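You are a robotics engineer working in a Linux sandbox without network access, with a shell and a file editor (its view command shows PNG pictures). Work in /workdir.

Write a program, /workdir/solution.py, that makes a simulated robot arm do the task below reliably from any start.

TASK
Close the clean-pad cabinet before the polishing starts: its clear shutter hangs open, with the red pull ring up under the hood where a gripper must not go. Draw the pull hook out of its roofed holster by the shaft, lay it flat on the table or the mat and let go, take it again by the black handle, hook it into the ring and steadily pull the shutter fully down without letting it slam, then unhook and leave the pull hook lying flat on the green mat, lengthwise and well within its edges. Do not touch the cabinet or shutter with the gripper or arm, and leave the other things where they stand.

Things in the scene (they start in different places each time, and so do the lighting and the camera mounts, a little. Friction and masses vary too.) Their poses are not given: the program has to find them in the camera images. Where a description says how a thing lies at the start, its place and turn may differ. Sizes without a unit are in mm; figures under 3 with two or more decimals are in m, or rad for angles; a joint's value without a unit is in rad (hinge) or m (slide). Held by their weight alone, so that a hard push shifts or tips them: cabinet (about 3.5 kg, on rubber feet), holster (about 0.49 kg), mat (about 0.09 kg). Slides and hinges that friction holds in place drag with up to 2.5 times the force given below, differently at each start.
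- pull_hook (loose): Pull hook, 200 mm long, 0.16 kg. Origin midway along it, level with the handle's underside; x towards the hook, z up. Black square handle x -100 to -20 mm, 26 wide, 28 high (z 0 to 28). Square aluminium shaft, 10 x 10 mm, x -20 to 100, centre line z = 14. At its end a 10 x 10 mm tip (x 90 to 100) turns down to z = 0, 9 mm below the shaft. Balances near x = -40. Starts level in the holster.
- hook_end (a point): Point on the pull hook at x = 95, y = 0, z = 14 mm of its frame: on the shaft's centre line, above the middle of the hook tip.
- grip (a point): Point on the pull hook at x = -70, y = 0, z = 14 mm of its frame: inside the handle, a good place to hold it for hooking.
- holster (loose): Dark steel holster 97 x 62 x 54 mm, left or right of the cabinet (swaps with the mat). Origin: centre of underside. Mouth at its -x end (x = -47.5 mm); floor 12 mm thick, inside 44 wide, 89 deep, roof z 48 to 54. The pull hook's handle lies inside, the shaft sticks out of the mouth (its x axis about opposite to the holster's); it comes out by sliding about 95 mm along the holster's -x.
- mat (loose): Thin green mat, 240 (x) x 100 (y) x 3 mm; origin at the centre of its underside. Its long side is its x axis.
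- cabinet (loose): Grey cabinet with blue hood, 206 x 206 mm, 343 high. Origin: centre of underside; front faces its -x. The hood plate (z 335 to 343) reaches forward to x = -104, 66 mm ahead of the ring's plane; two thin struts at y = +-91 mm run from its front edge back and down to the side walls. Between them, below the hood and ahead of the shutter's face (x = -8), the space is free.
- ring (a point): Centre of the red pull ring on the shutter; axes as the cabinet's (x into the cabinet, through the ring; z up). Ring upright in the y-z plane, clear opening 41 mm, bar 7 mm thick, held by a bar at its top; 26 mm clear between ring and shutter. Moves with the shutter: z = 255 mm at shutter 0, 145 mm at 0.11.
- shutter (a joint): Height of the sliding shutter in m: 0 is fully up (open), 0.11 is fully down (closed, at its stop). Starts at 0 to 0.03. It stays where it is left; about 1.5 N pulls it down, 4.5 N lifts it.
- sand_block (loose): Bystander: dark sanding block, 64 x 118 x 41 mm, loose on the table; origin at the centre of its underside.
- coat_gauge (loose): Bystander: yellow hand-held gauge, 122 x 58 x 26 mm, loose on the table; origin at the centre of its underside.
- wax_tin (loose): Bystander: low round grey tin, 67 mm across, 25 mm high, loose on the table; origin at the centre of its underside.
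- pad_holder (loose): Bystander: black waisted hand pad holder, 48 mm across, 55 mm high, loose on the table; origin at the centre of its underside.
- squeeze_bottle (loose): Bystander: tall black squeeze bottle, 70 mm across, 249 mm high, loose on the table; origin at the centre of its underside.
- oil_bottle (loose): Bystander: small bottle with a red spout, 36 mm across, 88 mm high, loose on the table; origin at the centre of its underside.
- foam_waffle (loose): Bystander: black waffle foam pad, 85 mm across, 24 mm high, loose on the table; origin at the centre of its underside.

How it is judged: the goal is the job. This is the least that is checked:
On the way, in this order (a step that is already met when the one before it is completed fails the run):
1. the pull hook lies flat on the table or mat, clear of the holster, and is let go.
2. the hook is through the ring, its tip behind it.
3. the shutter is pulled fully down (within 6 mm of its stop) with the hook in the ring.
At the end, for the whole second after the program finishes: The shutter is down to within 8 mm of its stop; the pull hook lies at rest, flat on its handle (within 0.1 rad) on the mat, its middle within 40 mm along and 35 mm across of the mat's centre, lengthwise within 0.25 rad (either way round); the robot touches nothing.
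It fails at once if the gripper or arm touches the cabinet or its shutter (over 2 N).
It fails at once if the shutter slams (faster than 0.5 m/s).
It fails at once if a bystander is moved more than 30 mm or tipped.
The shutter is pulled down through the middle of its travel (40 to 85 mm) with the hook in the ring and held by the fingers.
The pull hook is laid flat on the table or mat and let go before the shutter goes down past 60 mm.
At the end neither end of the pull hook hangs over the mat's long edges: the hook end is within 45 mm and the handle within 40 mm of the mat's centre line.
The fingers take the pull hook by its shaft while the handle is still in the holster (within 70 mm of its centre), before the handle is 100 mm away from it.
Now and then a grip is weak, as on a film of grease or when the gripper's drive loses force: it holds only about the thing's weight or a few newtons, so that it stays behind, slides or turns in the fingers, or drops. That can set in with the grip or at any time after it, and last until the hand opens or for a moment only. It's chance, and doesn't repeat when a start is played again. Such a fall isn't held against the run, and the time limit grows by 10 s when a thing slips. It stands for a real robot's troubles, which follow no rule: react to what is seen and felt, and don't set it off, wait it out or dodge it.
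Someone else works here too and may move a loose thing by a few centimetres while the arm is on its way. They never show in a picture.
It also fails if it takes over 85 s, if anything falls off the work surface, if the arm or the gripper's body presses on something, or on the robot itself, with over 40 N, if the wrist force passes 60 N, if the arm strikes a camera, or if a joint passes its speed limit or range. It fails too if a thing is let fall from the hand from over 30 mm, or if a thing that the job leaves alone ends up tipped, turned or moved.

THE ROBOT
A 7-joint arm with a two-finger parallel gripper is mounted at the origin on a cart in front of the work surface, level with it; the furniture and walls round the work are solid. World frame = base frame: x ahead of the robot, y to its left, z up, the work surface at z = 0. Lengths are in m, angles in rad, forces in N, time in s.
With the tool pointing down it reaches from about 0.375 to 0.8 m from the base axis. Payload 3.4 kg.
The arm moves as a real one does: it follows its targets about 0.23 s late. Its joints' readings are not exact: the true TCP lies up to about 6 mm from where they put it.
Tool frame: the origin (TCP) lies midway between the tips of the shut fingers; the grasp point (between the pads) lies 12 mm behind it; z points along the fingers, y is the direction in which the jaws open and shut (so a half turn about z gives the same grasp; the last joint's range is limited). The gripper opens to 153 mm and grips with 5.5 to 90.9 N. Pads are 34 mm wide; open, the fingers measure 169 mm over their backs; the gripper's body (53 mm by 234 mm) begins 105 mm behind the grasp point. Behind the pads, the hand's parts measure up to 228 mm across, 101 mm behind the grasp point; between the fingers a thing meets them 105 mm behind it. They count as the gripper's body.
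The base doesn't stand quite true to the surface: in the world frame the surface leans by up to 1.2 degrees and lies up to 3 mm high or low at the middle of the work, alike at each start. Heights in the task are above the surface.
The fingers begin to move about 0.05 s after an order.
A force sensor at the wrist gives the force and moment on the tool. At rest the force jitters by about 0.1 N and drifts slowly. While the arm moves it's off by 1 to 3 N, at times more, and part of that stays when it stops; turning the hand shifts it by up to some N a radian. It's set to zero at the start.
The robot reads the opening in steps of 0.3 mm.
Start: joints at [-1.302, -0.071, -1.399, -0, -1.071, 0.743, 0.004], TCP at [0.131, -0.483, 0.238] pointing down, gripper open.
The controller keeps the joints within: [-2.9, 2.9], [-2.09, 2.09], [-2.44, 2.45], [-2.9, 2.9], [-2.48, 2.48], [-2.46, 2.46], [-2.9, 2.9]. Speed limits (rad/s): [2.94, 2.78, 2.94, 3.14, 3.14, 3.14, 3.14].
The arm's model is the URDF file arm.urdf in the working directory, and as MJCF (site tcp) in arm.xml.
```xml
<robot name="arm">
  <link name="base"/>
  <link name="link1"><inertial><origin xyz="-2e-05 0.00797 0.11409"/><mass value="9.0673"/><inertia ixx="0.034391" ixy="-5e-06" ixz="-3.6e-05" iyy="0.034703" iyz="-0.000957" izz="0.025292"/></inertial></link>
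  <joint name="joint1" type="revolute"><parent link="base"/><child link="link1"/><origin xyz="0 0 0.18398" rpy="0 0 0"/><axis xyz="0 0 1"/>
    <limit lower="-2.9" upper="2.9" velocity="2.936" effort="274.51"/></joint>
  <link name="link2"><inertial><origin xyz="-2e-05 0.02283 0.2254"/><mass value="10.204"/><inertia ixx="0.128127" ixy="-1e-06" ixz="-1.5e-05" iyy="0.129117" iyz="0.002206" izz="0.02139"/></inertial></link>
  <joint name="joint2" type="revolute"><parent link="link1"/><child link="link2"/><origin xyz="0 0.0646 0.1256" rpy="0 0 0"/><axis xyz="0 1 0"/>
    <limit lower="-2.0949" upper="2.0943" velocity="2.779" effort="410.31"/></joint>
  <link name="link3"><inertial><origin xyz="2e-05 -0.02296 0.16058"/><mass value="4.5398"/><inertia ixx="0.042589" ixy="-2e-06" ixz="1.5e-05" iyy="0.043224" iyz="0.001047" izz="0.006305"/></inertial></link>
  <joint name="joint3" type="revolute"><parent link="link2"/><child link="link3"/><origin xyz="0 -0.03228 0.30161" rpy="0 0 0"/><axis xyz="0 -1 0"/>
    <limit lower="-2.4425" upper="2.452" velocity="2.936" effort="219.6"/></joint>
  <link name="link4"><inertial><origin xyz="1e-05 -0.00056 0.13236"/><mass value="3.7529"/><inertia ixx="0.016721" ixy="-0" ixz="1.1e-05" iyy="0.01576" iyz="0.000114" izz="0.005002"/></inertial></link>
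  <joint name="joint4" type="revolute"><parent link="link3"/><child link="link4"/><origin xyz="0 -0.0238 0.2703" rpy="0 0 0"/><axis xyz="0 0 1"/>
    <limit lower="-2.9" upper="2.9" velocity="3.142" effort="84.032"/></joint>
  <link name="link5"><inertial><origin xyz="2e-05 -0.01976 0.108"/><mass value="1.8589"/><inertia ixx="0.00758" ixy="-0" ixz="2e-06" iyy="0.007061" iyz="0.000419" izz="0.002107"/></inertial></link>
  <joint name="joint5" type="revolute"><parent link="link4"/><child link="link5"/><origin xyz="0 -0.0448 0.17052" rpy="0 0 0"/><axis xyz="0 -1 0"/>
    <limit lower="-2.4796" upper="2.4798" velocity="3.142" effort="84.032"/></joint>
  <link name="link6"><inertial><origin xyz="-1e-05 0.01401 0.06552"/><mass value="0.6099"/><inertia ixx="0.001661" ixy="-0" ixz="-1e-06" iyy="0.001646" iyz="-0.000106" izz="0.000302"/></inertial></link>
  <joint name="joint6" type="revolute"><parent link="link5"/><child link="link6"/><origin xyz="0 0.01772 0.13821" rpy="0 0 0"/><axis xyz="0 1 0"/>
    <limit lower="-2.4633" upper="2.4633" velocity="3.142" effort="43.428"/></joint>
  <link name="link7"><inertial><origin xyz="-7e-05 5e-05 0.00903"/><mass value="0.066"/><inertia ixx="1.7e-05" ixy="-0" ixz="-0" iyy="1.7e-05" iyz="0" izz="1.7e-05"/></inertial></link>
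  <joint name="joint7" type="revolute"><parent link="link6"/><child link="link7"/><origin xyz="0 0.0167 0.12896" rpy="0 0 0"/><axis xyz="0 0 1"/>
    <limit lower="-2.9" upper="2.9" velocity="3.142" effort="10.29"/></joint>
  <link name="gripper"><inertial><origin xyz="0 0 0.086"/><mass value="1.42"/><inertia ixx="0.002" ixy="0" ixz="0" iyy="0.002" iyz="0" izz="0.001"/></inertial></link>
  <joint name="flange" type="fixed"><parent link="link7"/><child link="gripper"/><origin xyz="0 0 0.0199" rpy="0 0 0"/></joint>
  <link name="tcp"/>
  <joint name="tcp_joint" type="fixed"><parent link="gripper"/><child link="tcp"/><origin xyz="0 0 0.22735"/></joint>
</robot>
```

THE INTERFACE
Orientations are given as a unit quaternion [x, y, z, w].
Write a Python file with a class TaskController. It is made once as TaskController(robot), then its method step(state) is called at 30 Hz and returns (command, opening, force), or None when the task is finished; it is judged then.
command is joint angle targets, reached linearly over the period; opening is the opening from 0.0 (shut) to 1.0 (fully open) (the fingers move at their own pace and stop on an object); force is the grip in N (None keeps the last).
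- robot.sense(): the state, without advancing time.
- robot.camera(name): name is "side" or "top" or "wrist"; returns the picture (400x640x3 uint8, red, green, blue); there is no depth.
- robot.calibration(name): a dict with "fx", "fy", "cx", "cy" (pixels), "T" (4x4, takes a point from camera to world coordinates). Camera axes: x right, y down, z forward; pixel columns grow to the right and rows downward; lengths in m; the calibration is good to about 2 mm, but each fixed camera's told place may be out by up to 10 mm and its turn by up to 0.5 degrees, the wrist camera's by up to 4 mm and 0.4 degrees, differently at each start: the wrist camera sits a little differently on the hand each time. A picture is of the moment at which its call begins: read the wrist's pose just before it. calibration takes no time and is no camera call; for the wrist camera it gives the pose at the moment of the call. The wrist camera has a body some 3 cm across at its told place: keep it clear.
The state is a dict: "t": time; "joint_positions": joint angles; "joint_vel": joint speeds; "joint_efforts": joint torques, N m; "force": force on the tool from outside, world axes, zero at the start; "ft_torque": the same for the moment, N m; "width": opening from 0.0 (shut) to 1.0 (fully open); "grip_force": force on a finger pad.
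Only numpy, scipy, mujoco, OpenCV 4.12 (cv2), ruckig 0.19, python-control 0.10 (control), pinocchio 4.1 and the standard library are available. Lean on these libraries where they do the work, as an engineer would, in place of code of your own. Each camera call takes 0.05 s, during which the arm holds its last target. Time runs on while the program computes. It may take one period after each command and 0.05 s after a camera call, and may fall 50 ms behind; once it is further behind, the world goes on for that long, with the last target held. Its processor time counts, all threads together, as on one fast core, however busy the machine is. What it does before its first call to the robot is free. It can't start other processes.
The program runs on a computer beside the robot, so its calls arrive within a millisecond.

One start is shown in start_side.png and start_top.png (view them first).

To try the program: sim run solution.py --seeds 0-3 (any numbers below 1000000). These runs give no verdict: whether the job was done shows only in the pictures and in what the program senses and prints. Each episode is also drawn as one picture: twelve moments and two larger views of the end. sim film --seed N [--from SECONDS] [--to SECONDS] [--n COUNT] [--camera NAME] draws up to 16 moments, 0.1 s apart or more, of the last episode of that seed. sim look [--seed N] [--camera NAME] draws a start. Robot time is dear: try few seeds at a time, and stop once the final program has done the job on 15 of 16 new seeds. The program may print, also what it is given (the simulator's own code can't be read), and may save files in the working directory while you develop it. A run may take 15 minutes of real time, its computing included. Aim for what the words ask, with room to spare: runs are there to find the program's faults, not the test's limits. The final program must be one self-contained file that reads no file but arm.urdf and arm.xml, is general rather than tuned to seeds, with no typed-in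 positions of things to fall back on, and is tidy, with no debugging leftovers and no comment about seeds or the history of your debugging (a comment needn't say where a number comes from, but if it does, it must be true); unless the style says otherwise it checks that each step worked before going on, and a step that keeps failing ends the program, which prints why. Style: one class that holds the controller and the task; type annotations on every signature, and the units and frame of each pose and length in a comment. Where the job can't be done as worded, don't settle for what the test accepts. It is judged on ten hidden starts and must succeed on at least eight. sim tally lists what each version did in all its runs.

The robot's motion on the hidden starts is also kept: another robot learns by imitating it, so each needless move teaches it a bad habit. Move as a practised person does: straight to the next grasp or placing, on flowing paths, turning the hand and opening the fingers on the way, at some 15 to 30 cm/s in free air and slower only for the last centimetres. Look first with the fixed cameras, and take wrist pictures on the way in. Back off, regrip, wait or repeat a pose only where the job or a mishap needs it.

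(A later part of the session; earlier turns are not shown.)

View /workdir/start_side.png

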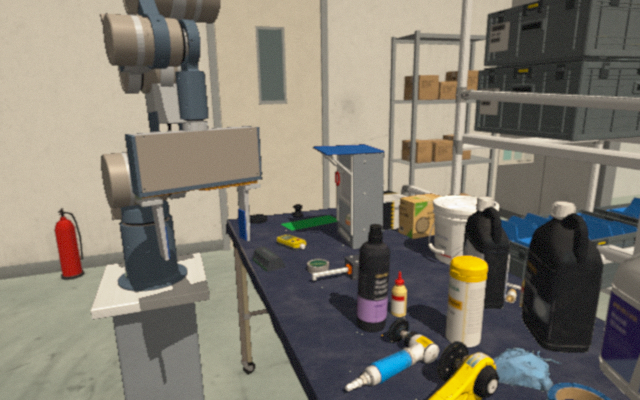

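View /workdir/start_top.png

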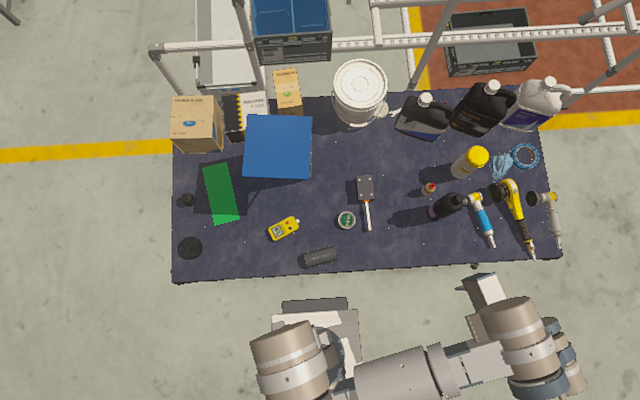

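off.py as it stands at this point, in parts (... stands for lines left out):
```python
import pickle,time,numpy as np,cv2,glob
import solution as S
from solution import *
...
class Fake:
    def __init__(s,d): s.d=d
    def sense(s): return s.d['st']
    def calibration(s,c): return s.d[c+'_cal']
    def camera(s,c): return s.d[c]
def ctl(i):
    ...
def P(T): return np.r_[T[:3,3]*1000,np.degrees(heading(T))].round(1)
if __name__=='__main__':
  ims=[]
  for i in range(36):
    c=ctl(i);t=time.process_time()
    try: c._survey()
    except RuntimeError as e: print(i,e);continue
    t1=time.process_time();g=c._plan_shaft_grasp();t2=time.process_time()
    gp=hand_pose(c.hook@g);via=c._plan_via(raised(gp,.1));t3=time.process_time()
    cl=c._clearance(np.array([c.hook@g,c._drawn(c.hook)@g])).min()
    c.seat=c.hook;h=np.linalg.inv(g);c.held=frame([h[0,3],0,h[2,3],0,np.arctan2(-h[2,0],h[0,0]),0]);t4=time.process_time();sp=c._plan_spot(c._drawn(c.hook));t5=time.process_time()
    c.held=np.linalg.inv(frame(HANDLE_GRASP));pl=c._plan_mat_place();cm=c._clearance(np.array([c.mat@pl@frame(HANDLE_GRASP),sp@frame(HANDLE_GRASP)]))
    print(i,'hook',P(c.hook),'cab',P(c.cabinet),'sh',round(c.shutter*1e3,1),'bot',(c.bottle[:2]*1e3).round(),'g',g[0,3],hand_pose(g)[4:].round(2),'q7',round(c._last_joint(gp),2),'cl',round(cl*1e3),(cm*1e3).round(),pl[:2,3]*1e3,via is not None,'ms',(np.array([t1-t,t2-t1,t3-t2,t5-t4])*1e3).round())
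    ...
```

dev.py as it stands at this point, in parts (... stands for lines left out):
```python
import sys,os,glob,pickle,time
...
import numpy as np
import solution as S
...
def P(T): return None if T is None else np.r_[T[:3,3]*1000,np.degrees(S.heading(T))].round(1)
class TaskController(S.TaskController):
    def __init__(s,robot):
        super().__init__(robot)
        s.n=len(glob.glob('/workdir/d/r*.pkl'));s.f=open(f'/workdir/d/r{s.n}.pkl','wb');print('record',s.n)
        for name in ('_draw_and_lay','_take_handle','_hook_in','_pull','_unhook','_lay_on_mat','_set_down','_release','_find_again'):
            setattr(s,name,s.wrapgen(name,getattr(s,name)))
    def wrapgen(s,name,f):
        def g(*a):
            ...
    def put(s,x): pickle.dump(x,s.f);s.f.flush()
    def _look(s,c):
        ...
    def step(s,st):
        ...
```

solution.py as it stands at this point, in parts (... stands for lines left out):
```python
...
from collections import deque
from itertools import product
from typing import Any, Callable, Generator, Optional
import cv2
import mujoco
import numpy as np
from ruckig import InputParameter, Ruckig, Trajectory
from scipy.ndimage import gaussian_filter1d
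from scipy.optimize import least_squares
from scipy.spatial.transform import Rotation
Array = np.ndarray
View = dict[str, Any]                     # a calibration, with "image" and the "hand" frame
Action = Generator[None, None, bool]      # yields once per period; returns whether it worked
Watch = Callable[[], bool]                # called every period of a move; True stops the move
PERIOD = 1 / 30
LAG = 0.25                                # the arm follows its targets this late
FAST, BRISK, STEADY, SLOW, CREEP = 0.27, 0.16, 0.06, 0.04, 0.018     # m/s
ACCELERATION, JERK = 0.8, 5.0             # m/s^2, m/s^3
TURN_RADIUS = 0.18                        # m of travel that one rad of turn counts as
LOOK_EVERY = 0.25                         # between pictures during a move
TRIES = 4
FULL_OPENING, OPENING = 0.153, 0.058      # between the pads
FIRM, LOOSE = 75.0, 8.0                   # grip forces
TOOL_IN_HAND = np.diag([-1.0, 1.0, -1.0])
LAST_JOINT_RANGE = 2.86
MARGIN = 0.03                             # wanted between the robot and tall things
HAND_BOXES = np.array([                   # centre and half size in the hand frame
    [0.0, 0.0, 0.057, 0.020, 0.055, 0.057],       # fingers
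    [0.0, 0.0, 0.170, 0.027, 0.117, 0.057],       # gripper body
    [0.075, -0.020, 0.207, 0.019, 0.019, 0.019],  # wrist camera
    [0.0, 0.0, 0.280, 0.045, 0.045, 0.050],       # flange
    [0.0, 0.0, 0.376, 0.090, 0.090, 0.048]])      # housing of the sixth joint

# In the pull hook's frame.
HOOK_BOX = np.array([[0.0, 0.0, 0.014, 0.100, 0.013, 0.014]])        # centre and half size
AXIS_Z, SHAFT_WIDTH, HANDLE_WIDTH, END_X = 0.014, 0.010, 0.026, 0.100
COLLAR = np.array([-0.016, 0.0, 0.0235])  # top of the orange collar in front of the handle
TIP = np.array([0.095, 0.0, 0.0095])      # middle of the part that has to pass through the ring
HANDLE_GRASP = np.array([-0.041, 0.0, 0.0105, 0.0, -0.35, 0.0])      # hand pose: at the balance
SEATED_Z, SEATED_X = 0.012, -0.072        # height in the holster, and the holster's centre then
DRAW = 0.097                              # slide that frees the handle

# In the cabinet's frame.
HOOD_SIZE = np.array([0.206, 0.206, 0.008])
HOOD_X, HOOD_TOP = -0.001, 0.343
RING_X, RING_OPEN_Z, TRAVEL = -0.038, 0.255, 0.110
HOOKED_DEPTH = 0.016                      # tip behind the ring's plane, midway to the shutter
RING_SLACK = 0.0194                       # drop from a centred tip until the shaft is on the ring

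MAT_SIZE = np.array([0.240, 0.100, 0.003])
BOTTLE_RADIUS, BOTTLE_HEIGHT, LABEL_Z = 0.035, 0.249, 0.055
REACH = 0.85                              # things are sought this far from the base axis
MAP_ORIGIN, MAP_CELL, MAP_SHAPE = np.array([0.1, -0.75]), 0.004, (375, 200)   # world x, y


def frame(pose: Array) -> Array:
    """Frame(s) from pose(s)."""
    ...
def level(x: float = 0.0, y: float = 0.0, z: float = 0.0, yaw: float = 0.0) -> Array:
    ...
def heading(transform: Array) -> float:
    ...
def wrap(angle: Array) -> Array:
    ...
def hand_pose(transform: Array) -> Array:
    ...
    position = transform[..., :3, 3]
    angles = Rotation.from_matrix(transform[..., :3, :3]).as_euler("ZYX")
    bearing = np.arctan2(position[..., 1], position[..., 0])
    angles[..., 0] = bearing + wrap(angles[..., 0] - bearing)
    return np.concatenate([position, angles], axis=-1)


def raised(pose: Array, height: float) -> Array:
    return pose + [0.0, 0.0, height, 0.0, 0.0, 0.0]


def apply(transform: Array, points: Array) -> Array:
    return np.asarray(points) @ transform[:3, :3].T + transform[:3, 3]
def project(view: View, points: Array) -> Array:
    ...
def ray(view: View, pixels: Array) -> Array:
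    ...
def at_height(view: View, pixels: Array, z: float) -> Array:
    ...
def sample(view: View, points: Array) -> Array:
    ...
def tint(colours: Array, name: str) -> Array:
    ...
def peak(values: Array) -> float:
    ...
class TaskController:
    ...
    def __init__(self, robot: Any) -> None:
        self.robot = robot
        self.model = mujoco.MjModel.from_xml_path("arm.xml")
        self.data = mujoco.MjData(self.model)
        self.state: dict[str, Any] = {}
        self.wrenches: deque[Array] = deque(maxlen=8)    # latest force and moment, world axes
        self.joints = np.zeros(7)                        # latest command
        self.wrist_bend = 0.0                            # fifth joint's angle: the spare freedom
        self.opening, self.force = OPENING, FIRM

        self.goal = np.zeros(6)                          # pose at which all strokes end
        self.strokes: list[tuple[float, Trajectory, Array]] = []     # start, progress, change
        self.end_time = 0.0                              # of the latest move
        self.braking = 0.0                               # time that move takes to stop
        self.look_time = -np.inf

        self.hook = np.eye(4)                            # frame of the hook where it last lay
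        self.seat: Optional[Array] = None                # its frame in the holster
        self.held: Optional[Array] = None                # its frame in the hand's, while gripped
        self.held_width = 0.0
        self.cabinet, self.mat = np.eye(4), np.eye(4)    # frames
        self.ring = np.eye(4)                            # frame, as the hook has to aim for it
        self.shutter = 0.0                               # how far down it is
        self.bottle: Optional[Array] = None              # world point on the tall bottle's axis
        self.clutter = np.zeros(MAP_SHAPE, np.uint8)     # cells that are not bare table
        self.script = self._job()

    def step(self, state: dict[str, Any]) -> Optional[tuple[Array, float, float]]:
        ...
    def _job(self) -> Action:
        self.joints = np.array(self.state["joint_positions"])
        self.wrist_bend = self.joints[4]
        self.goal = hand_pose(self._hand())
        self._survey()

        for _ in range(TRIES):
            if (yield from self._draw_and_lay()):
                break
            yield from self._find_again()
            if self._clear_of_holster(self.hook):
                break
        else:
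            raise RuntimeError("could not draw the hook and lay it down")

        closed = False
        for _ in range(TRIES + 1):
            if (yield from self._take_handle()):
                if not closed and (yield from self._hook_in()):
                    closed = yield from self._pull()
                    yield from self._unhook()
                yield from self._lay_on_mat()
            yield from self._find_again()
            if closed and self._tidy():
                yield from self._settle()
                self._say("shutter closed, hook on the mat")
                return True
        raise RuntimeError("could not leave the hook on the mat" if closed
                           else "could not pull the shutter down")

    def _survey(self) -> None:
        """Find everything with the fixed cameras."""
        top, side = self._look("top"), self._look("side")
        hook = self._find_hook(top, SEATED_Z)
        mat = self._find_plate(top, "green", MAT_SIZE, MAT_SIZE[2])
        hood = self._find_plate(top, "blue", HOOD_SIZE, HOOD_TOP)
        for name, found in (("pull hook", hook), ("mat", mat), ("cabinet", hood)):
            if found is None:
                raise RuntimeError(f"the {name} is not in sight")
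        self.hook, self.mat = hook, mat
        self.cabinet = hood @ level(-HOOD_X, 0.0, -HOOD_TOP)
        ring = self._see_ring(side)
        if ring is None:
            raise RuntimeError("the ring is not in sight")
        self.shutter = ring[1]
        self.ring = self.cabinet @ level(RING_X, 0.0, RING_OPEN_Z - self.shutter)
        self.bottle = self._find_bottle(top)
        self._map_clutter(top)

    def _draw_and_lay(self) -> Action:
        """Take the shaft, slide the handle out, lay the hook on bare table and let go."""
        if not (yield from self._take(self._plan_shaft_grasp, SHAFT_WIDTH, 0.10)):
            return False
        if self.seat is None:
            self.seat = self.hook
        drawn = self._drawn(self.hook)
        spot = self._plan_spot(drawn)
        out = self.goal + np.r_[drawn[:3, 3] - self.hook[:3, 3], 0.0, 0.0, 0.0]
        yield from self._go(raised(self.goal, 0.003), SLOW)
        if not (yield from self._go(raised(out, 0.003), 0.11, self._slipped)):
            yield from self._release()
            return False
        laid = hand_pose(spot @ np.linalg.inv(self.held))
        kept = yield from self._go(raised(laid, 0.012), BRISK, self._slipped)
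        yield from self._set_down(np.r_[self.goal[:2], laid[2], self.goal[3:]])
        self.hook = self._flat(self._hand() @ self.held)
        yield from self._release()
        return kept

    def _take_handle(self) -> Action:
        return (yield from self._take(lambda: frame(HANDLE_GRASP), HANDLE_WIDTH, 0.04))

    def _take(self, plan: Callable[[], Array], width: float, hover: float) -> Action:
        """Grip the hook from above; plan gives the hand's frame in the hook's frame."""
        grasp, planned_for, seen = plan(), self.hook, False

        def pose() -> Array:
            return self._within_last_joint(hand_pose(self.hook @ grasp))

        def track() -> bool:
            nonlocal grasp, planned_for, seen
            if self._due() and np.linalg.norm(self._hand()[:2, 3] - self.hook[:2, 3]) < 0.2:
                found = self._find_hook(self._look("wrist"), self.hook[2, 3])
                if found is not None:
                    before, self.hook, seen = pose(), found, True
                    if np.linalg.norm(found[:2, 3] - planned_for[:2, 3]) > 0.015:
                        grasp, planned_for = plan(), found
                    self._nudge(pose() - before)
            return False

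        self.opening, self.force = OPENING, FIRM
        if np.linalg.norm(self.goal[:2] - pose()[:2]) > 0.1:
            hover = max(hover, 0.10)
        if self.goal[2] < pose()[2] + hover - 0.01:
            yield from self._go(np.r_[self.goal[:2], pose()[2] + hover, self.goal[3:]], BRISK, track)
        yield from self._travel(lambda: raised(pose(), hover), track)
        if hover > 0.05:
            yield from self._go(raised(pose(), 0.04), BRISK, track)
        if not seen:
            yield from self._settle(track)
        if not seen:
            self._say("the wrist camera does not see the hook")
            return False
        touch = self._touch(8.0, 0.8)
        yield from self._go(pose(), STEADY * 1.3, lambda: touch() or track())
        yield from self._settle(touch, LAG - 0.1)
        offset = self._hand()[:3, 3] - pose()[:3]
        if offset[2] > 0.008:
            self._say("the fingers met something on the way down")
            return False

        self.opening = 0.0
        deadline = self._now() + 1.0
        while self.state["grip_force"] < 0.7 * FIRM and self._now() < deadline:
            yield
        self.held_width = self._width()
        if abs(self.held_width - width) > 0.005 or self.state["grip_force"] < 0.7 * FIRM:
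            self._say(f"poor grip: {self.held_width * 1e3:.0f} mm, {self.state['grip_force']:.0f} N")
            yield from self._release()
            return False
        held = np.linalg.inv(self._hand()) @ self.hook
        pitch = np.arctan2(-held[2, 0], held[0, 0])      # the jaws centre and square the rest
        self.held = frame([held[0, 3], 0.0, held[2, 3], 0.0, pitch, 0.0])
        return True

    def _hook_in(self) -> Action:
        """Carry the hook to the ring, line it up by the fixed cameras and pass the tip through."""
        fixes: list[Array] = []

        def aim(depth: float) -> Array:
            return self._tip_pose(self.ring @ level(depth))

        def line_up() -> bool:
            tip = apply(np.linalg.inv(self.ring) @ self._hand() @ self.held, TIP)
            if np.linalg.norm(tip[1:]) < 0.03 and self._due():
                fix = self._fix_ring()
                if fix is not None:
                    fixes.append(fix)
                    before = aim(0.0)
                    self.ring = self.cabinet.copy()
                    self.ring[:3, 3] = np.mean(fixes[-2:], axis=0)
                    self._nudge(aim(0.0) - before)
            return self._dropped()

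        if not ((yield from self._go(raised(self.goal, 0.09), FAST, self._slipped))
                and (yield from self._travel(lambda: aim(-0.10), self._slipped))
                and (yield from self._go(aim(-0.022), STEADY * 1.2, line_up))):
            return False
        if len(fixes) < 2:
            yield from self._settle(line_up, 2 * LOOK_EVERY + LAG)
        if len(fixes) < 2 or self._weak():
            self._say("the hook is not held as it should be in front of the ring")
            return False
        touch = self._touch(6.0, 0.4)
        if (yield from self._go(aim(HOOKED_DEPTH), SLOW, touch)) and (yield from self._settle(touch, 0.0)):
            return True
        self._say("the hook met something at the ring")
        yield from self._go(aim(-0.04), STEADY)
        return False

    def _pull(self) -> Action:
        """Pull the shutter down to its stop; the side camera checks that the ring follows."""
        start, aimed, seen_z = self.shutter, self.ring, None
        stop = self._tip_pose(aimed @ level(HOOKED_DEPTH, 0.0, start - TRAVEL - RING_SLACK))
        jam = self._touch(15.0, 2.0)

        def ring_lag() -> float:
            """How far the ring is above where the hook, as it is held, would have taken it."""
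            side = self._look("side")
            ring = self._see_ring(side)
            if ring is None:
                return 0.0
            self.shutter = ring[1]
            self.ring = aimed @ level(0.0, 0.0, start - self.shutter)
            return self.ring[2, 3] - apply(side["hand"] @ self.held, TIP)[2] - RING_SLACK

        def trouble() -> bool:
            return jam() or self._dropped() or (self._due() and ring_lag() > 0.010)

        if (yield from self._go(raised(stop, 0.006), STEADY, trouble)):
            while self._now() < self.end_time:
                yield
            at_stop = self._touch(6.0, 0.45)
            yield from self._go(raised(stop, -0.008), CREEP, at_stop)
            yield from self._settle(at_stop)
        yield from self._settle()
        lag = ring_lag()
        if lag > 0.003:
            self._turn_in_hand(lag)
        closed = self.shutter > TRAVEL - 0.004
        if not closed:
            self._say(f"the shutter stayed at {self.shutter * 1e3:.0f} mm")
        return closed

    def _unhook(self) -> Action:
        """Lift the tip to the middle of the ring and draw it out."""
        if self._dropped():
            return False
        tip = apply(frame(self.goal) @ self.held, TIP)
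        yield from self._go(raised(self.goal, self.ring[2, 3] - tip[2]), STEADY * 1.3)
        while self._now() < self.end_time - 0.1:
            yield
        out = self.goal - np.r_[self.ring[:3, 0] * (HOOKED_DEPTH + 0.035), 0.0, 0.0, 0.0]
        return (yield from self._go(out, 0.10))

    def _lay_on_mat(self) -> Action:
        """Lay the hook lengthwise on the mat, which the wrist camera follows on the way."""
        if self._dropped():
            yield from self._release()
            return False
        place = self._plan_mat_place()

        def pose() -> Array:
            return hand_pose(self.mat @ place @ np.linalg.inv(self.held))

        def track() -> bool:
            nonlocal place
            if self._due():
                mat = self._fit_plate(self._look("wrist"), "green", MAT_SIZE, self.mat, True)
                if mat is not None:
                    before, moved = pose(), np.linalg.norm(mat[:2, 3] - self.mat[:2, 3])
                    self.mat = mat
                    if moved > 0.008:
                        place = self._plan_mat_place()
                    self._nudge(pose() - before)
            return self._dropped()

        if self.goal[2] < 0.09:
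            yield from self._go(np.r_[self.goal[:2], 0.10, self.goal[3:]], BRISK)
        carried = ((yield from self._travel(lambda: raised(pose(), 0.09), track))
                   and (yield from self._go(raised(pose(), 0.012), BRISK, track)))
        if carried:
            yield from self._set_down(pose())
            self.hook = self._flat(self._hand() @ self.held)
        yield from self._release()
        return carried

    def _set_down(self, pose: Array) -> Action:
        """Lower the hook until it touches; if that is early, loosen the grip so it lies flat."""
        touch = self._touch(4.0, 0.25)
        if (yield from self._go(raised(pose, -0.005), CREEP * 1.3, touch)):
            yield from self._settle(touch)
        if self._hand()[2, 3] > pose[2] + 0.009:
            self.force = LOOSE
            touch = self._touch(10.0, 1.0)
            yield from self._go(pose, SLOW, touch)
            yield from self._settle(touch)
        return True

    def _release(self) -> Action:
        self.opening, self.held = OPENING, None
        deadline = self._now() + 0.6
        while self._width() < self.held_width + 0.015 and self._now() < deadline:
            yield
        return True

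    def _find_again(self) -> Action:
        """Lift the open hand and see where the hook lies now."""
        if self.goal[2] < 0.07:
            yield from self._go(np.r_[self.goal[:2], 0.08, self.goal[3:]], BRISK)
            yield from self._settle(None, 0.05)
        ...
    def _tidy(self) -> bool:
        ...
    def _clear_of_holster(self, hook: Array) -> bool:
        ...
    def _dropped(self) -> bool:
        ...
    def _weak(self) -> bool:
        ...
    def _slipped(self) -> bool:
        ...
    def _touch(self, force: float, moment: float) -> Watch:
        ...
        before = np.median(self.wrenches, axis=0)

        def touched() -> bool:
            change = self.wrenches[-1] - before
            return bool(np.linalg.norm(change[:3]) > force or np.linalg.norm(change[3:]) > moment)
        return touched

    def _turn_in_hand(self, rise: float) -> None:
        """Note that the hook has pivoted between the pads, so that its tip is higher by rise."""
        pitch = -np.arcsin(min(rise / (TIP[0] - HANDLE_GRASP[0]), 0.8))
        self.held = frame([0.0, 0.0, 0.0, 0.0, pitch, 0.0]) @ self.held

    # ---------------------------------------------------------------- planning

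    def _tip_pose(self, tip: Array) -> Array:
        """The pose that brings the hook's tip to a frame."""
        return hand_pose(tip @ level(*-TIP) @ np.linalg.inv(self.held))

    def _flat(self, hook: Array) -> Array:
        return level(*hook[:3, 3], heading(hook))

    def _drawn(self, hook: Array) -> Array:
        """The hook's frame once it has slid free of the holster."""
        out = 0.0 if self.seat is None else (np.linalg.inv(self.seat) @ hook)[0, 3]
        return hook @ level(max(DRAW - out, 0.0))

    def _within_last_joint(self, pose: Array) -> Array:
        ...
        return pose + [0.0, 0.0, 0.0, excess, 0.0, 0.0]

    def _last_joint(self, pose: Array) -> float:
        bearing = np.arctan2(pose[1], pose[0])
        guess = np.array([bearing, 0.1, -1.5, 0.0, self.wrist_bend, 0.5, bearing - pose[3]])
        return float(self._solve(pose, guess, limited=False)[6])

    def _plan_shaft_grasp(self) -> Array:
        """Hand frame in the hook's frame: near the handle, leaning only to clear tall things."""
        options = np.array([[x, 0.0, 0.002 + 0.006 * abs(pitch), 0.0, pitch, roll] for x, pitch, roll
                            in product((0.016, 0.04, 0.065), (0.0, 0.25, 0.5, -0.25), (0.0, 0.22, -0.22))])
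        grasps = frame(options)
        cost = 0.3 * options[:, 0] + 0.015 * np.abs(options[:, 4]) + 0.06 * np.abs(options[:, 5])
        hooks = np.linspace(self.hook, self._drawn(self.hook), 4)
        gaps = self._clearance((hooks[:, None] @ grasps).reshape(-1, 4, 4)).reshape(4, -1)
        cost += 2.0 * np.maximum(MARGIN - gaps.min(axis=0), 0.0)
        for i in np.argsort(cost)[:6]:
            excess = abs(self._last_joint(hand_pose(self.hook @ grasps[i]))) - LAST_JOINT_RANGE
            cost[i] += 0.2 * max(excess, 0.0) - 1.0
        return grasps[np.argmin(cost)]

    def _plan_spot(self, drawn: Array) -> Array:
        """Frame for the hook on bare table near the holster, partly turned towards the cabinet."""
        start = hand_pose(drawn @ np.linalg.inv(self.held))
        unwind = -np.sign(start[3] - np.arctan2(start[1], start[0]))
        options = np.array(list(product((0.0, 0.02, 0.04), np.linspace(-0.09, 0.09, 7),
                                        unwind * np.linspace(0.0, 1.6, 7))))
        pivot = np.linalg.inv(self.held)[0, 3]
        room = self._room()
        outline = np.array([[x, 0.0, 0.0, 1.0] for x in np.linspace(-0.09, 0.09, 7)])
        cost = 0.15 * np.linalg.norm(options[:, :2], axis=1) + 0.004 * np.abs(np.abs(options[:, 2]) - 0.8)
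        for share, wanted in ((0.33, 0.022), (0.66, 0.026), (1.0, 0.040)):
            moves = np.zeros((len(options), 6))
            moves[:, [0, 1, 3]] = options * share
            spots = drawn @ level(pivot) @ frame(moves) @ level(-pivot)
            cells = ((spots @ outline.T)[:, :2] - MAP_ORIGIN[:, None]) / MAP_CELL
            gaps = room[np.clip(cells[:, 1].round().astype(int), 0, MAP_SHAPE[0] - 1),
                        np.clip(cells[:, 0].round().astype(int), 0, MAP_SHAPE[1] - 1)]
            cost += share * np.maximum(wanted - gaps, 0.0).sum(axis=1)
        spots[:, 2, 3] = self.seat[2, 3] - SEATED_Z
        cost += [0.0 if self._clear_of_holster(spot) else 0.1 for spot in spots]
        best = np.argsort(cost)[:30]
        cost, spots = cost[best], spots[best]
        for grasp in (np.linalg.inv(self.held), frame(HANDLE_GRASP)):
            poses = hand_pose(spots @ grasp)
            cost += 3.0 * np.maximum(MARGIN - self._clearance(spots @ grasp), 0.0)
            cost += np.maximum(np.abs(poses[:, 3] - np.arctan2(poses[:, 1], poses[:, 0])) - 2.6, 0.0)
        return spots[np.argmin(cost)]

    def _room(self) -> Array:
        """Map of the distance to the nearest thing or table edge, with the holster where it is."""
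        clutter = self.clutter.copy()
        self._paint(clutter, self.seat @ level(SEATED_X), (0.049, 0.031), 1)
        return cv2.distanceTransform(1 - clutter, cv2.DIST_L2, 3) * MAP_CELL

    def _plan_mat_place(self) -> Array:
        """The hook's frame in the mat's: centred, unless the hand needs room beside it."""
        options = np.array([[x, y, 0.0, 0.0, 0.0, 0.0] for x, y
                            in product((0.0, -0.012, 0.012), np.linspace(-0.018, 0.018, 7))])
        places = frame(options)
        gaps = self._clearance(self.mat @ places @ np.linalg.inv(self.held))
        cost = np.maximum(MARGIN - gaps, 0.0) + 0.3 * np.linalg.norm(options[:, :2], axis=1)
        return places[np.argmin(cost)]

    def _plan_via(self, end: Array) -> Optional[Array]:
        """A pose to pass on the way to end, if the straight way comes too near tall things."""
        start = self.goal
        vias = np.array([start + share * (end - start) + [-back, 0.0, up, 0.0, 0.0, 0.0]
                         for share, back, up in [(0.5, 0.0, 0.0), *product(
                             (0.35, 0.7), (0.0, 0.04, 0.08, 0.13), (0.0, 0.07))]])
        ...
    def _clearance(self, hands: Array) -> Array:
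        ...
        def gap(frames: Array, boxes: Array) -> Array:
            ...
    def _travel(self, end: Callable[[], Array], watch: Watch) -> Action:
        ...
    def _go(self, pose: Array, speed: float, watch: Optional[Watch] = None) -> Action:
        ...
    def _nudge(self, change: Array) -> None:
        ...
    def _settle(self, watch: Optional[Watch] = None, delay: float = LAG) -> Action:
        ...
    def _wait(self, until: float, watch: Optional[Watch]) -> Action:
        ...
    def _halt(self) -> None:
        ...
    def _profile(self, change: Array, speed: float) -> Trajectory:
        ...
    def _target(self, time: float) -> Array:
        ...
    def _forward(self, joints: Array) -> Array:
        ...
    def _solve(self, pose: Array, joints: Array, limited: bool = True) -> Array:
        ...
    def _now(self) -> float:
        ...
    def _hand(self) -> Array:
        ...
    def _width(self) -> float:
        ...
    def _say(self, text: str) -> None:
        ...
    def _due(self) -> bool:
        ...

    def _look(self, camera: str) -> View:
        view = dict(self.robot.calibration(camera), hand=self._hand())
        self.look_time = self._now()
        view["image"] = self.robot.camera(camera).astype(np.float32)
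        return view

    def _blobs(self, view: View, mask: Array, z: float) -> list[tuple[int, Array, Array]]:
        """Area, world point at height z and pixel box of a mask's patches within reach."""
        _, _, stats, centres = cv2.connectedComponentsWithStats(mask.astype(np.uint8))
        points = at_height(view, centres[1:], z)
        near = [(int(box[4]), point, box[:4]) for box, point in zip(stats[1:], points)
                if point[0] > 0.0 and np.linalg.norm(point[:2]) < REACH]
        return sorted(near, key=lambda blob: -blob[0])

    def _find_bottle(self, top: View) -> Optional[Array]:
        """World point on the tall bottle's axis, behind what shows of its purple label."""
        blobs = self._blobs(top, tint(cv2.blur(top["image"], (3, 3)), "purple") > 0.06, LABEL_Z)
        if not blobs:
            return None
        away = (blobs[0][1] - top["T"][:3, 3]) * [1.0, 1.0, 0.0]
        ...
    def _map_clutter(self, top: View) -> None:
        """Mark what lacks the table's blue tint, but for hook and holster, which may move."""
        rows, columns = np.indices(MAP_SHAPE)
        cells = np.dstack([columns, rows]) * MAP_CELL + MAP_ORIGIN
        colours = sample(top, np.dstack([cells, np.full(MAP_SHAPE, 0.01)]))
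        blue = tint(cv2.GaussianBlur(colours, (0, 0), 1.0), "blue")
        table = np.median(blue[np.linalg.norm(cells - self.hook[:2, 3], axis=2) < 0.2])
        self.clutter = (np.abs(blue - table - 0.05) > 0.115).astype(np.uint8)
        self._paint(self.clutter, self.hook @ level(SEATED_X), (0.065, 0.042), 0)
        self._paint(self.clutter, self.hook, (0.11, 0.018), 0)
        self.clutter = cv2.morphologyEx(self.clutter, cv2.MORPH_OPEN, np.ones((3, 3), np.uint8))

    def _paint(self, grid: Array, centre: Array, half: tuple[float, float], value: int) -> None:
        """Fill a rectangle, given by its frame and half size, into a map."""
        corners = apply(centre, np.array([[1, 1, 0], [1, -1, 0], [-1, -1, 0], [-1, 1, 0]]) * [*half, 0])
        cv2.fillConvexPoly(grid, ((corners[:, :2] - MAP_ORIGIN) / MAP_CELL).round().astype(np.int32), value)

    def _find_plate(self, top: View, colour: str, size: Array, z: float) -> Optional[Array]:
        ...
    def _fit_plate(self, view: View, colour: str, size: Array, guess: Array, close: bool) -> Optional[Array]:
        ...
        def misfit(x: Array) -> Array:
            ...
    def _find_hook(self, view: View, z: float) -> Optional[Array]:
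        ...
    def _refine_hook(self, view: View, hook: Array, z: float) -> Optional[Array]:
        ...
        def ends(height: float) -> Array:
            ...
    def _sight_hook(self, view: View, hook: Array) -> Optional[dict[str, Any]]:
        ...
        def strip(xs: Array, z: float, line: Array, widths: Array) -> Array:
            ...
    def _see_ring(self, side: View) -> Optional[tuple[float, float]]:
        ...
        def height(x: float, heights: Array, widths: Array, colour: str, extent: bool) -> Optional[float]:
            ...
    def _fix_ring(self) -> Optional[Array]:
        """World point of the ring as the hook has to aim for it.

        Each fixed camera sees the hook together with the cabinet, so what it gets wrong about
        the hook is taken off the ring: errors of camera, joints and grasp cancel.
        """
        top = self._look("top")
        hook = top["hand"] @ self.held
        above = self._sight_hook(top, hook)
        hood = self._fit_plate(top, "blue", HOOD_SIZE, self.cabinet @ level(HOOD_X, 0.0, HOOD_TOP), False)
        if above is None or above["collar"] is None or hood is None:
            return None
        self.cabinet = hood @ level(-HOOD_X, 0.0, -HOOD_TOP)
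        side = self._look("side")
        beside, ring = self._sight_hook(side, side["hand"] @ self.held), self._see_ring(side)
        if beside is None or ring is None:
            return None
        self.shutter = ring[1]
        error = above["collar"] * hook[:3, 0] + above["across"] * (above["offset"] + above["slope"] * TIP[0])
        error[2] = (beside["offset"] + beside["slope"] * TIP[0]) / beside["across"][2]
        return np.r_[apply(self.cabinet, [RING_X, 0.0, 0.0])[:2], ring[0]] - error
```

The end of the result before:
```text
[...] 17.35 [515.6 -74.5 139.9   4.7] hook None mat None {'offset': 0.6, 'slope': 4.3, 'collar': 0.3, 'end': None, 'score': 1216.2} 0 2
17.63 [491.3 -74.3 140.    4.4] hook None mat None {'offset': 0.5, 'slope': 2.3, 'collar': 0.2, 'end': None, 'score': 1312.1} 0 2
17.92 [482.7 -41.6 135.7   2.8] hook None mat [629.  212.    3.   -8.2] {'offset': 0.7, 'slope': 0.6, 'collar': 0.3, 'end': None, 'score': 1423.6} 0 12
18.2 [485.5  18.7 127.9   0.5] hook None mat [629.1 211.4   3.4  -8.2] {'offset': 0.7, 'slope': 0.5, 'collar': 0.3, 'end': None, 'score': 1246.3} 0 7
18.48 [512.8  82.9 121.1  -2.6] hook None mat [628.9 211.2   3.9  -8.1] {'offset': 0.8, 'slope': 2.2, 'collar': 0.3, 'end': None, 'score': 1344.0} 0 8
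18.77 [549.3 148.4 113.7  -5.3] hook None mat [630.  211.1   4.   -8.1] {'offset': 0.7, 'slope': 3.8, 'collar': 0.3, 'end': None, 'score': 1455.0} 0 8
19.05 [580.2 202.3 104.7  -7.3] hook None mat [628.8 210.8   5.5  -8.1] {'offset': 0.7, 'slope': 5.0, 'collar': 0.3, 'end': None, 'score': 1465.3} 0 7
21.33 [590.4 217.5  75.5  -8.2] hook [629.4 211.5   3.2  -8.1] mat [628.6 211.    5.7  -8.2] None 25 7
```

```bash
cd /workdir; cat > ed.py <<'E'
import re
s=open('solution.py').read()
def rep(a,b,n=1):
    global s
    assert s.count(a)>=1,a
    assert n==0 or s.count(a)==n,(s.count(a),a)
    s=s.replace(a,b)
def func(name,new):
    global s
    m=re.search(r'    def '+name+r'\(.*?(?=\n    def |\n    # -----|\Z)',s,re.S);assert m,name
    s=s[:m.start()]+new.strip('\n')+'\n'+s[m.end():]
def save(): open('solution.py','w').write(s)
E
cat > e1.py <<'E'
from ed import *
rep("COLLAR = np.array([-0.016,","COLLAR = np.array([-0.017,")
rep("[-0.041, 0.0, 0.0105,","[-0.041, 0.0, 0.0112,")
rep("0.035, 0.249, 0.055","0.035, 0.249, 0.048")
rep('''def raised(''','''def rolled(roll: float, lift: float = 0.0) -> Array:
    """A roll about the shaft's centre line and a lift, in the hook's frame."""
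    return frame([0.0, 0.0, AXIS_Z + lift, 0.0, 0.0, roll]) @ level(z=-AXIS_Z)


def on_edge(roll: float) -> Array:
    """The hook tipped onto an edge of its handle, in the frame it has when lying flat."""
    return rolled(roll, HANDLE_WIDTH / 2 * abs(np.sin(roll)) + AXIS_Z * (np.cos(roll) - 1))


def raised(''')
rep('''        self.script = self._job()''','''        self.map_origin = MAP_ORIGIN.copy()              # world x, y of its first cell
        self.top_error: Optional[Array] = None           # world shift that the top camera needs
        self.script = self._job()''')
rep("self._find_bottle(top)\n","self._find_bottle(top, side)\n")
func('_draw_and_lay','''
    def _draw_and_lay(self) -> Action:
        """Take the shaft, slide the handle out, lay the hook on bare table and let go."""
        if not (yield from self._take(self._plan_shaft_grasp, SHAFT_WIDTH, 0.10)):
            return False
        if self.seat is None:
            self.seat = self.hook
        drawn = self._drawn(self.hook)
        out = self.goal + np.r_[drawn[:3, 3] - self.hook[:3, 3], 0.0, 0.0, 0.0]
        upright = on_edge(hand_pose(self.held)[5]) @ np.linalg.inv(self.held)
        laid = hand_pose(self._plan_spot(drawn, upright) @ upright)
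        yield from self._go(raised(self.goal, 0.003), SLOW)
        if not (yield from self._go(raised(out, 0.003), 0.12, self._slipped)):
            yield from self._release()
            return False
        kept = yield from self._go(raised(laid, 0.010), FAST, self._slipped)
        yield from self._set_down(np.r_[self.goal[:2], laid[2], self.goal[3:]])
        return kept
''')
func('_take','''
    def _take(self, plan: Callable[[], Array], width: float, hover: float) -> Action:
        """Grip the hook from above; plan gives the hand's frame in the hook's frame."""
        grasp, planned_for = plan(), self.hook
        heights: list[tuple[float, float]] = []          # of the hook, weighted against blur

        def pose() -> Array:
            return self._within_last_joint(hand_pose(self.hook @ grasp))

        def track() -> bool:
            nonlocal grasp, planned_for
            if self._due() and np.linalg.norm(self._hand()[:2, 3] - self.hook[:2, 3]) < 0.2:
                found = self._find_hook(self._look("wrist"), self.hook[2, 3])
                if found is not None:
                    heights.append((found[2, 3], (0.2 + np.linalg.norm(self.state["joint_vel"])) ** -2))
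                    found[2, 3] = np.average([z for z, _ in heights], weights=[w for _, w in heights])
                    self._register_top(found[:3, 3] - self.hook[:3, 3])
                    before, self.hook = pose(), found
                    if np.linalg.norm(found[:2, 3] - planned_for[:2, 3]) > 0.02:
                        grasp, planned_for = plan(), found
                    self._nudge(pose() - before)
            return False

        self._open(pose())
        if np.linalg.norm(self.goal[:2] - pose()[:2]) > 0.1:
            hover = max(hover, 0.10)
        if self.goal[2] < pose()[2] + hover - 0.01:
            yield from self._go(np.r_[self.goal[:2], pose()[2] + hover, self.goal[3:]], BRISK, track)
        yield from self._travel(lambda: raised(pose(), hover), track)
        self._open(pose())
        if hover > 0.05:
            self._check_cabinet()
            yield from self._go(raised(pose(), 0.04), BRISK, track)
        if not heights:
            yield from self._settle(track)
        if not heights:
            self._say("the wrist camera does not see the hook")
            return False
        touch = self._touch(8.0, 0.8)
        if (yield from self._go(pose(), STEADY, lambda: touch() or track())):
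            yield from self._settle(touch, LAG - 0.1)
        if self._hand()[2, 3] > pose()[2] + 0.008:
            self._say("the fingers met something on the way down")
            return False

        self.opening = 0.0
        self._check_cabinet()
        deadline = self._now() + 0.8
        while self.state["grip_force"] < 0.7 * FIRM and self._now() < deadline:
            yield
        self.held_width = self._width()
        if not width - 0.002 < self.held_width < width + 0.006 or self._weak():
            self._say(f"poor grip: {self.held_width * 1e3:.0f} mm, {self.state['grip_force']:.0f} N")
            yield from self._release()
            return False
        held = hand_pose(np.linalg.inv(self._hand()) @ self.hook)
        on_edges = self.held_width > width + 0.001       # else the jaws have squared it up
        self.held = frame([held[0], 0.0, held[2], 0.0, held[4], held[5] if on_edges else 0.0])
        self.held[1, 3] = -self.held[1, 2] * AXIS_Z
        return True
''')
func('_hook_in','''
    def _hook_in(self) -> Action:
        """Carry the hook to the ring, line it up by the fixed cameras and pass the tip through."""
        fixes: list[Array] = []

        def aim(depth: float) -> Array:
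            return self._tip_pose(self.ring @ level(depth))

        def tip() -> Array:
            """The tip in the ring's frame."""
            return apply(np.linalg.inv(self.ring) @ self._hand() @ self.held, TIP)

        def line_up() -> bool:
            if self._dropped():
                return True
            if np.linalg.norm(tip()[1:]) < 0.02 and self._due():
                fix = self._fix_ring()
                if fix is not None:
                    fixes.append(fix)
                    before = aim(0.0)
                    self.ring = level(*np.mean(fixes[-2:], axis=0), heading(self.cabinet))
                    self._nudge(aim(0.0) - before)
            return False

        self.ring = self.cabinet @ level(RING_X, 0.0, RING_OPEN_Z - self.shutter)
        if not ((yield from self._go(raised(self.goal, 0.09), FAST, self._slipped))
                and (yield from self._travel(lambda: aim(-0.11), self._slipped))):
            return False
        for _ in range(2):
            fixes.clear()
            yield from self._go(aim(-0.022), STEADY * 1.2, line_up)
            if len(fixes) < 2 or np.linalg.norm(fixes[-1] - fixes[-2]) > 0.005:
                yield from self._settle(line_up, 2 * LOOK_EVERY + LAG)
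            if len(fixes) < 2 or self._dropped() or self._weak():
                self._say("the hook is not held as it should be in front of the ring")
                return False
            touch = self._touch(6.0, 0.4)
            if ((yield from self._go(aim(HOOKED_DEPTH), SLOW, touch))
                    and (yield from self._settle(touch, 0.05))):
                return True
            depth = tip()[0]
            if depth > HOOKED_DEPTH / 2:                 # through the ring and at the shutter
                self.ring = self.ring @ level(depth - 0.007 - HOOKED_DEPTH)
                return (yield from self._go(aim(HOOKED_DEPTH), SLOW))
            self._say("the tip met the ring")
            yield from self._go(aim(-0.07), 0.10)
        return False
''')
func('_pull','''
    def _pull(self) -> Action:
        """Pull the shutter down to its stop; the side camera checks that the ring follows."""
        start, aimed = self.shutter, self.ring
        stop = self._tip_pose(aimed @ level(HOOKED_DEPTH, 0.0, start - TRAVEL - RING_SLACK))
        free = self._push()

        def ring_lag() -> float:
            """How far the ring is above where the hook, as it is held, would have taken it."""
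            side = self._look("side")
            ring = self._see_ring(side)
            if ring is None:
                return 0.0
            self.shutter = ring[1]
            self.ring = aimed @ level(0.0, 0.0, start - self.shutter)
            return self.ring[2, 3] - apply(side["hand"] @ self.held, TIP)[2] - RING_SLACK

        def trouble() -> bool:
            return (self.state["force"][2] > free + 15.0 or self._dropped()
                    or (self._due() and ring_lag() > 0.012))

        following = yield from self._go(raised(stop, 0.007), STEADY, trouble)
        for _ in range(2):
            if following:
                limit = self._push() + 3.5

                def at_stop() -> bool:
                    return bool(self.state["force"][2] > limit)

                if (yield from self._go(raised(stop, -0.010), CREEP, at_stop)):
                    yield from self._settle(at_stop)
            yield from self._settle(None, 0.05)
            lag = ring_lag()
            closed = self.shutter > TRAVEL - 0.004
            if closed or lag > 0.008 or not following:
                break
        if lag > 0.003 and not self._dropped():
            self._turn_in_hand(lag)
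        if not closed:
            self._say(f"the shutter stayed at {self.shutter * 1e3:.0f} mm")
        return closed
''')
rep('''        if carried:
            yield from self._set_down(pose())
            self.hook = self._flat(self._hand() @ self.held)
        yield from self._release()
        return carried''','''        yield from self._set_down(pose()) if carried else self._release()
        return carried''')
rep("raised(pose(), 0.012), BRISK, track","raised(pose(), 0.009), BRISK, track")
func('_set_down','''
    def _set_down(self, pose: Array) -> Action:
        """Lower the hook until it touches and let go; after an early touch, let it sink flat first."""
        touch = self._touch(4.0, 0.25)
        if (yield from self._go(raised(pose, -0.006), CREEP, touch)):
            yield from self._settle(touch)
        if self._hand()[2, 3] > pose[2] + 0.008:
            self.force = LOOSE
            touch = self._touch(10.0, 1.0)
            if (yield from self._go(raised(pose, 0.002), SLOW, touch)):
                yield from self._settle(touch)
        hook = self._hand() @ self.held
        self.hook = level(*hook[:3, 3], heading(hook))
        return (yield from self._release())

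    def _open(self, pose: Array) -> None:
        """Open the hand; less when it leans sideways, to keep the lower finger off the table."""
        self.opening, self.force = OPENING - 0.05 * abs(np.arcsin(frame(pose)[2, 1])), FIRM
''')
rep('''        self.opening, self.held = OPENING, None
        deadline = self._now() + 0.6
        while self._width() < self.held_width + 0.015 and''','''        self._open(self.goal)
        self.held = None
        deadline = self._now() + 0.5
        while self._width() < self.held_width + 0.008 and''')
rep('''    def _flat(self, hook: Array) -> Array:
        return level(*hook[:3, 3], heading(hook))

''','')
rep('''    def _turn_in_hand(''','''    def _push(self) -> float:
        """The upward force on the hand, with the sensor's offset, over the last moments."""
        return float(np.median(self.wrenches, axis=0)[2])

    def _turn_in_hand(''')
func('_plan_shaft_grasp','''
    def _plan_shaft_grasp(self) -> Array:
        """Hand frame in the hook's frame: near the handle, leaning only to clear tall things."""
        options = np.array(list(product((0.017, 0.04, 0.065), (0.0, 0.25, 0.5, -0.25), (0.0, 0.5, -0.5))))
        grasps = np.array([rolled(roll) @ frame([x, 0.0, AXIS_Z, 0.0, pitch, 0.0])
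                           @ level(z=0.013 * abs(pitch) - 0.0085) for x, pitch, roll in options])
        cost = np.abs(options) @ [0.3, 0.015, 0.06]
        hooks = np.linspace(self.hook, self._drawn(self.hook), 4)
        gaps = self._clearance((hooks[:, None] @ grasps).reshape(-1, 4, 4)).reshape(4, -1)
        cost += 2.0 * np.maximum(MARGIN - gaps.min(axis=0), 0.0)
        best = np.argsort(cost)[:6]
        last = np.abs([self._last_joint(hand_pose(self.hook @ grasps[i])) for i in best])
        return grasps[best[np.argmin(cost[best] + 0.2 * np.maximum(last - LAST_JOINT_RANGE, 0.0))]]
''')
rep('''    def _plan_spot(self, drawn: Array) -> Array:
        """Frame for the hook on bare table near the holster, partly turned towards the cabinet."""
        start = hand_pose(drawn @ np.linalg.inv(self.held))''','''    def _plan_spot(self, drawn: Array, hand: Array) -> Array:
        """Frame for the hook on bare table near the holster, partly turned towards the cabinet.

        hand is the hand's frame in the hook's as it is laid down.
        """
        start = hand_pose(drawn @ hand)''')
rep("pivot = np.linalg.inv(self.held)[0, 3]","pivot = hand[0, 3]")
rep("for grasp in (np.linalg.inv(self.held), frame(HANDLE_GRASP)):","for grasp in (hand, frame(HANDLE_GRASP)):")
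rep("- MAP_ORIGIN[:, None])","- self.map_origin[:, None])")
rep("* MAP_CELL + MAP_ORIGIN","* MAP_CELL + self.map_origin")
rep("cv2.fillConvexPoly(grid, ((corners[:, :2] - MAP_ORIGIN) / MAP_CELL).round().astype(np.int32), value)","cells = (corners[:, :2] - self.map_origin) / MAP_CELL\n        cv2.fillConvexPoly(grid, cells.round().astype(np.int32), value)")
func('_plan_mat_place','''
    def _plan_mat_place(self) -> Array:
        """The hook's frame in the mat's: centred and flat, unless the hand needs room beside it."""
        options = np.array(list(product((0.0, -0.012, 0.012), np.linspace(-0.018, 0.018, 7),
                                        (0.0, 0.22, -0.22))))
        edges = {roll: on_edge(roll) for roll in options[:3, 2]}
        places = np.array([level(x, y) @ edges[roll] for x, y, roll in options])
        gaps = self._clearance(self.mat @ places @ np.linalg.inv(self.held))
        return places[np.argmin(np.maximum(MARGIN - gaps, 0.0) + np.abs(options) @ [0.3, 0.3, 0.07])]
''')
rep('''        self.look_time = self._now()
''','''        if camera == "top" and self.top_error is not None:
            view["T"] = level(*self.top_error) @ view["T"]
        self.look_time = self._now()
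''')
rep('''    def _blobs(''','''    def _register_top(self, shift: Array) -> None:
        """Once, move all that the top camera found as the wrist camera moved the hook.

        A shift too large for the camera's error means that the holster was moved instead.
        """
        if self.top_error is None:
            self.top_error = shift * [1.0, 1.0, 0.0] * (np.linalg.norm(shift[:2]) < 0.018)
            self.cabinet, self.mat = level(*self.top_error) @ [self.cabinet, self.mat]
            self.map_origin += self.top_error[:2]
            if self.bottle is not None:
                self.bottle += self.top_error

    def _check_cabinet(self, top: Optional[View] = None) -> bool:
        """Bring the cabinet's frame up to date, if the top camera sees its hood."""
        hood = self._fit_plate(top or self._look("top"), "blue", HOOD_SIZE,
                               self.cabinet @ level(HOOD_X, 0.0, HOOD_TOP), False)
        if hood is not None:
            self.cabinet = hood @ level(-HOOD_X, 0.0, -HOOD_TOP)
        return hood is not None

    def _blobs(''')
rep('''        hood = self._fit_plate(top, "blue", HOOD_SIZE, self.cabinet @ level(HOOD_X, 0.0, HOOD_TOP), False)
        if above is None or above["collar"] is None or hood is None:
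            return None
        self.cabinet = hood @ level(-HOOD_X, 0.0, -HOOD_TOP)
''','''        if above is None or above["collar"] is None or not self._check_cabinet(top):
            return None
''')
func('_find_bottle','''
    def _find_bottle(self, top: View, side: View) -> Optional[Array]:
        """World point on the tall bottle's axis, behind what shows of its purple label."""
        best, bottle = 0.0, None
        patch = np.moveaxis(np.mgrid[-0.04:0.04:17j, 0:0:1j, -0.04:0.04:17j][:, :, 0], 0, -1)
        for area, label, _ in self._blobs(top, tint(cv2.blur(top["image"], (3, 3)), "purple") > 0.06, LABEL_Z)[:4]:
            away = (label - top["T"][:3, 3]) * [1.0, 1.0, 0.0]
            centre = label + 0.8 * BOTTLE_RADIUS * away / np.linalg.norm(away)
            score = area * (0.02 + np.mean(tint(sample(side, centre + patch), "purple") > 0.08))
            if score > best:
                best, bottle = score, centre
        return bottle
''')
save()
E
python3 e1.py
sed -i 's/h=np.linalg.inv(g);c.held=frame(.*,0\]);t4/c.held=np.linalg.inv(g);t4/; s/sp=c._plan_spot(c._drawn(c.hook))/sp=c._plan_spot(c._drawn(c.hook),on_edge(hand_pose(c.held)[5])@g)/; s/pl\[:2,3\]\*1e3/pl[:2,3]*1e3,round(pl[2,1],2)/' off.py
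python3 off.py | awk '{print}' | cut -c1-4,75-220
sed -i "s/s.n=len(glob.glob('\/workdir\/d\/r\*.pkl'))/s.n=int(time.time()*1000)%100000000/" dev.py
```

```text
0 ho15.5 bot [ 582. -481.] g 0.017 [0. 0.] q7 -2.83 cl 120 [33. 62.] [0. 0.] 0.0 False ms [80. 10.  1.  6.]
1 ho bot [ 486. -521.] g 0.017 [0. 0.] q7 2.62 cl 33 [123.  60.] [0. 0.] 0.0 True ms [80. 10.  4.  7.]
2 ho [ 583. -490.] g 0.015701129213913756 [0.25 0.  ] q7 -2.53 cl 55 [31. 93.] [0. 6.] 0.0 True ms [73.  8.  3.  8.]
3 ho [ 598. -473.] g 0.017 [0. 0.] q7 -2.55 cl 75 [43. 35.] [0. 0.] 0.0 False ms [82. 11.  1.  6.]
4 ho bot [ 597. -487.] g 0.017 [0. 0.] q7 -2.55 cl 108 [ 53. 110.] [0. 0.] 0.0 False ms [68.  9.  1.  6.]
5 hobot [ 503. -460.] g 0.017 [0. 0.] q7 2.77 cl 26 [73. 37.] [0. 0.] 0.0 True ms [71. 10.  3.  7.]
6 ho bot [ 597. -503.] g 0.017 [0. 0.] q7 2.7 cl 71 [130.  41.] [0. 0.] 0.0 False ms [70.  8.  1.  5.]
7 ho bot [ 419. -465.] g 0.015701129213913756 [0.25 0.  ] q7 -2.79 cl 49 [31. 54.] [0. 0.] 0.0 False ms [68. 10.  1.  6.]
8 ho bot [ 595. -463.] g 0.017 [0. 0.] q7 2.82 cl 77 [80. 64.] [0. 0.] 0.0 False ms [70. 10.  1.  5.]
9 ho bot [ 449. -435.] g 0.017 [0. 0.] q7 -2.63 cl 133 [55. 40.] [0. 0.] 0.0 False ms [75. 10.  1.  7.]
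10 h3 bot [ 446. -540.] g 0.015701129213913756 [0.25 0.  ] q7 2.36 cl 88 [158.  39.] [0. 0.] 0.0 False ms [74. 17.  1. 10.]
11 h5 bot [ 564. -502.] g 0.017 [0. 0.] q7 2.72 cl 65 [81. 49.] [0. 0.] 0.0 False ms [81. 10.  1.  6.]
12 h bot [ 600. -428.] g 0.017 [0. 0.] q7 2.4 cl 86 [122.  55.] [0. 0.] 0.0 False ms [70. 12.  1.  7.]
13 ht [ 448. -508.] g 0.017 [0. 0.] q7 -2.45 cl 57 [57. 73.] [0. 0.] 0.0 True ms [81.  9.  3.  6.]
14 h [ 491. -431.] g 0.017 [0. 0.] q7 -2.41 cl 75 [30. 40.] [0.     8.9448] -0.22 False ms [87.  9.  1.  7.]
15 h bot [ 563. -446.] g 0.016041148922791595 [0.5 0. ] q7 2.28 cl 44 [89. 33.] [0. 0.] 0.0 False ms [67.  9.  1.  6.]
16 h3 bot [ 628. -476.] g 0.017 [0. 0.] q7 2.59 cl 54 [100.  62.] [0. 0.] 0.0 False ms [70.  9.  1.  7.]
17 h bot [ 598. -492.] g 0.017 [0. 0.] q7 -2.7 cl 109 [78. 63.] [0. 0.] 0.0 False ms [70. 10.  1.  6.]
18 h1 bot [ 575. -490.] g 0.017 [0. 0.] q7 2.6 cl 31 [53. 45.] [0. 0.] 0.0 True ms [74. 11.  4.  5.]
19 h1 bot [ 441. -471.] g 0.017 [0. 0.] q7 2.74 cl 68 [89. 49.] [0. 0.] 0.0 True ms [82. 12.  4.  6.]
20 h3 bot [ 562. -441.] g 0.016041148922791595 [0.5 0. ] q7 1.76 cl 29 [101.  37.] [0. 0.] 0.0 False ms [94. 11.  1.  7.]
21 h bot [ 441. -493.] g 0.015701129213913756 [0.25 0.  ] q7 2.79 cl 75 [86. 47.] [0. 0.] 0.0 True ms [87. 10.  4.  8.]
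22 h bot [ 503. -469.] g 0.01604114892279159 [0.43 0.56] q7 2.72 cl 64 [158.  26.] [0. 0.] 0.0 False ms [103.  13.   1.   7.]
23 ht [ 617. -443.] g 0.017 [0. 0.] q7 -2.57 cl 55 [69. 70.] [0. 0.] 0.0 False ms [87.  9.  1.  6.]
24 h [ 475. -444.] g 0.017 [0. 0.] q7 -2.3 cl 116 [48. 55.] [0. 0.] 0.0 True ms [97.  9.  3.  6.]
25 h6 bot [ 581. -475.] g 0.017 [0. 0.] q7 -2.86 cl 107 [29. 82.] [-12.  12.] 0.0 False ms [90.  9.  1.  5.]
26 h0 bot [ 561. -465.] g 0.016041148922791595 [0.5 0. ] q7 2.71 cl 116 [117.  42.] [0. 0.] 0.0 False ms [94.  9.  1.  7.]
27 h [ 651. -448.] g 0.017 [0. 0.] q7 -2.55 cl 123 [48. 31.] [0. 0.] 0.0 False ms [101.  12.   1.   8.]
28 h4 bot [ 465. -455.] g 0.017 [0. 0.] q7 -2.83 cl 49 [20. 57.] [12.     14.9448] -0.22 False ms [90.  9.  1.  7.]
29 ht [ 438. -454.] g 0.017 [0. 0.] q7 -2.58 cl 62 [ 29. 100.] [0.     2.9448] -0.22 True ms [96. 11.  3.  6.]
30 h9 bot [ 590. -488.] g 0.015701129213913756 [0.25 0.  ] q7 2.61 cl 42 [103.  36.] [0. 0.] 0.0 False ms [92. 10.  1.  6.]
31 h [ 602. -490.] g 0.017 [0. 0.] q7 -2.47 cl 119 [54. 38.] [0. 0.] 0.0 False ms [88.  9.  1.  6.]
32 h bot [ 462. -421.] g 0.03870112921391375 [0.22 0.51] q7 3.24 cl 44 [76. 37.] [0. 0.] 0.0 True ms [98. 12.  4.  6.]
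33 h 16.1 bot [ 423. -510.] g 0.016999999999999998 [0.  0.5] q7 2.84 cl 6 [145.  36.] [0. 0.] 0.0 True ms [105.  13.   5.   7.]
34 h bot [ 460. -471.] g 0.015701129213913752 [0.22 0.51] q7 2.74 cl 4 [79. 24.] [0. 0.] 0.0 True ms [93. 10.  4.  6.]
35 h8 bot [ 592. -447.] g 0.017 [0. 0.] q7 -2.6 cl 69 [65. 80.] [0. 0.] 0.0 False ms [97.  9.  1.  6.]
```

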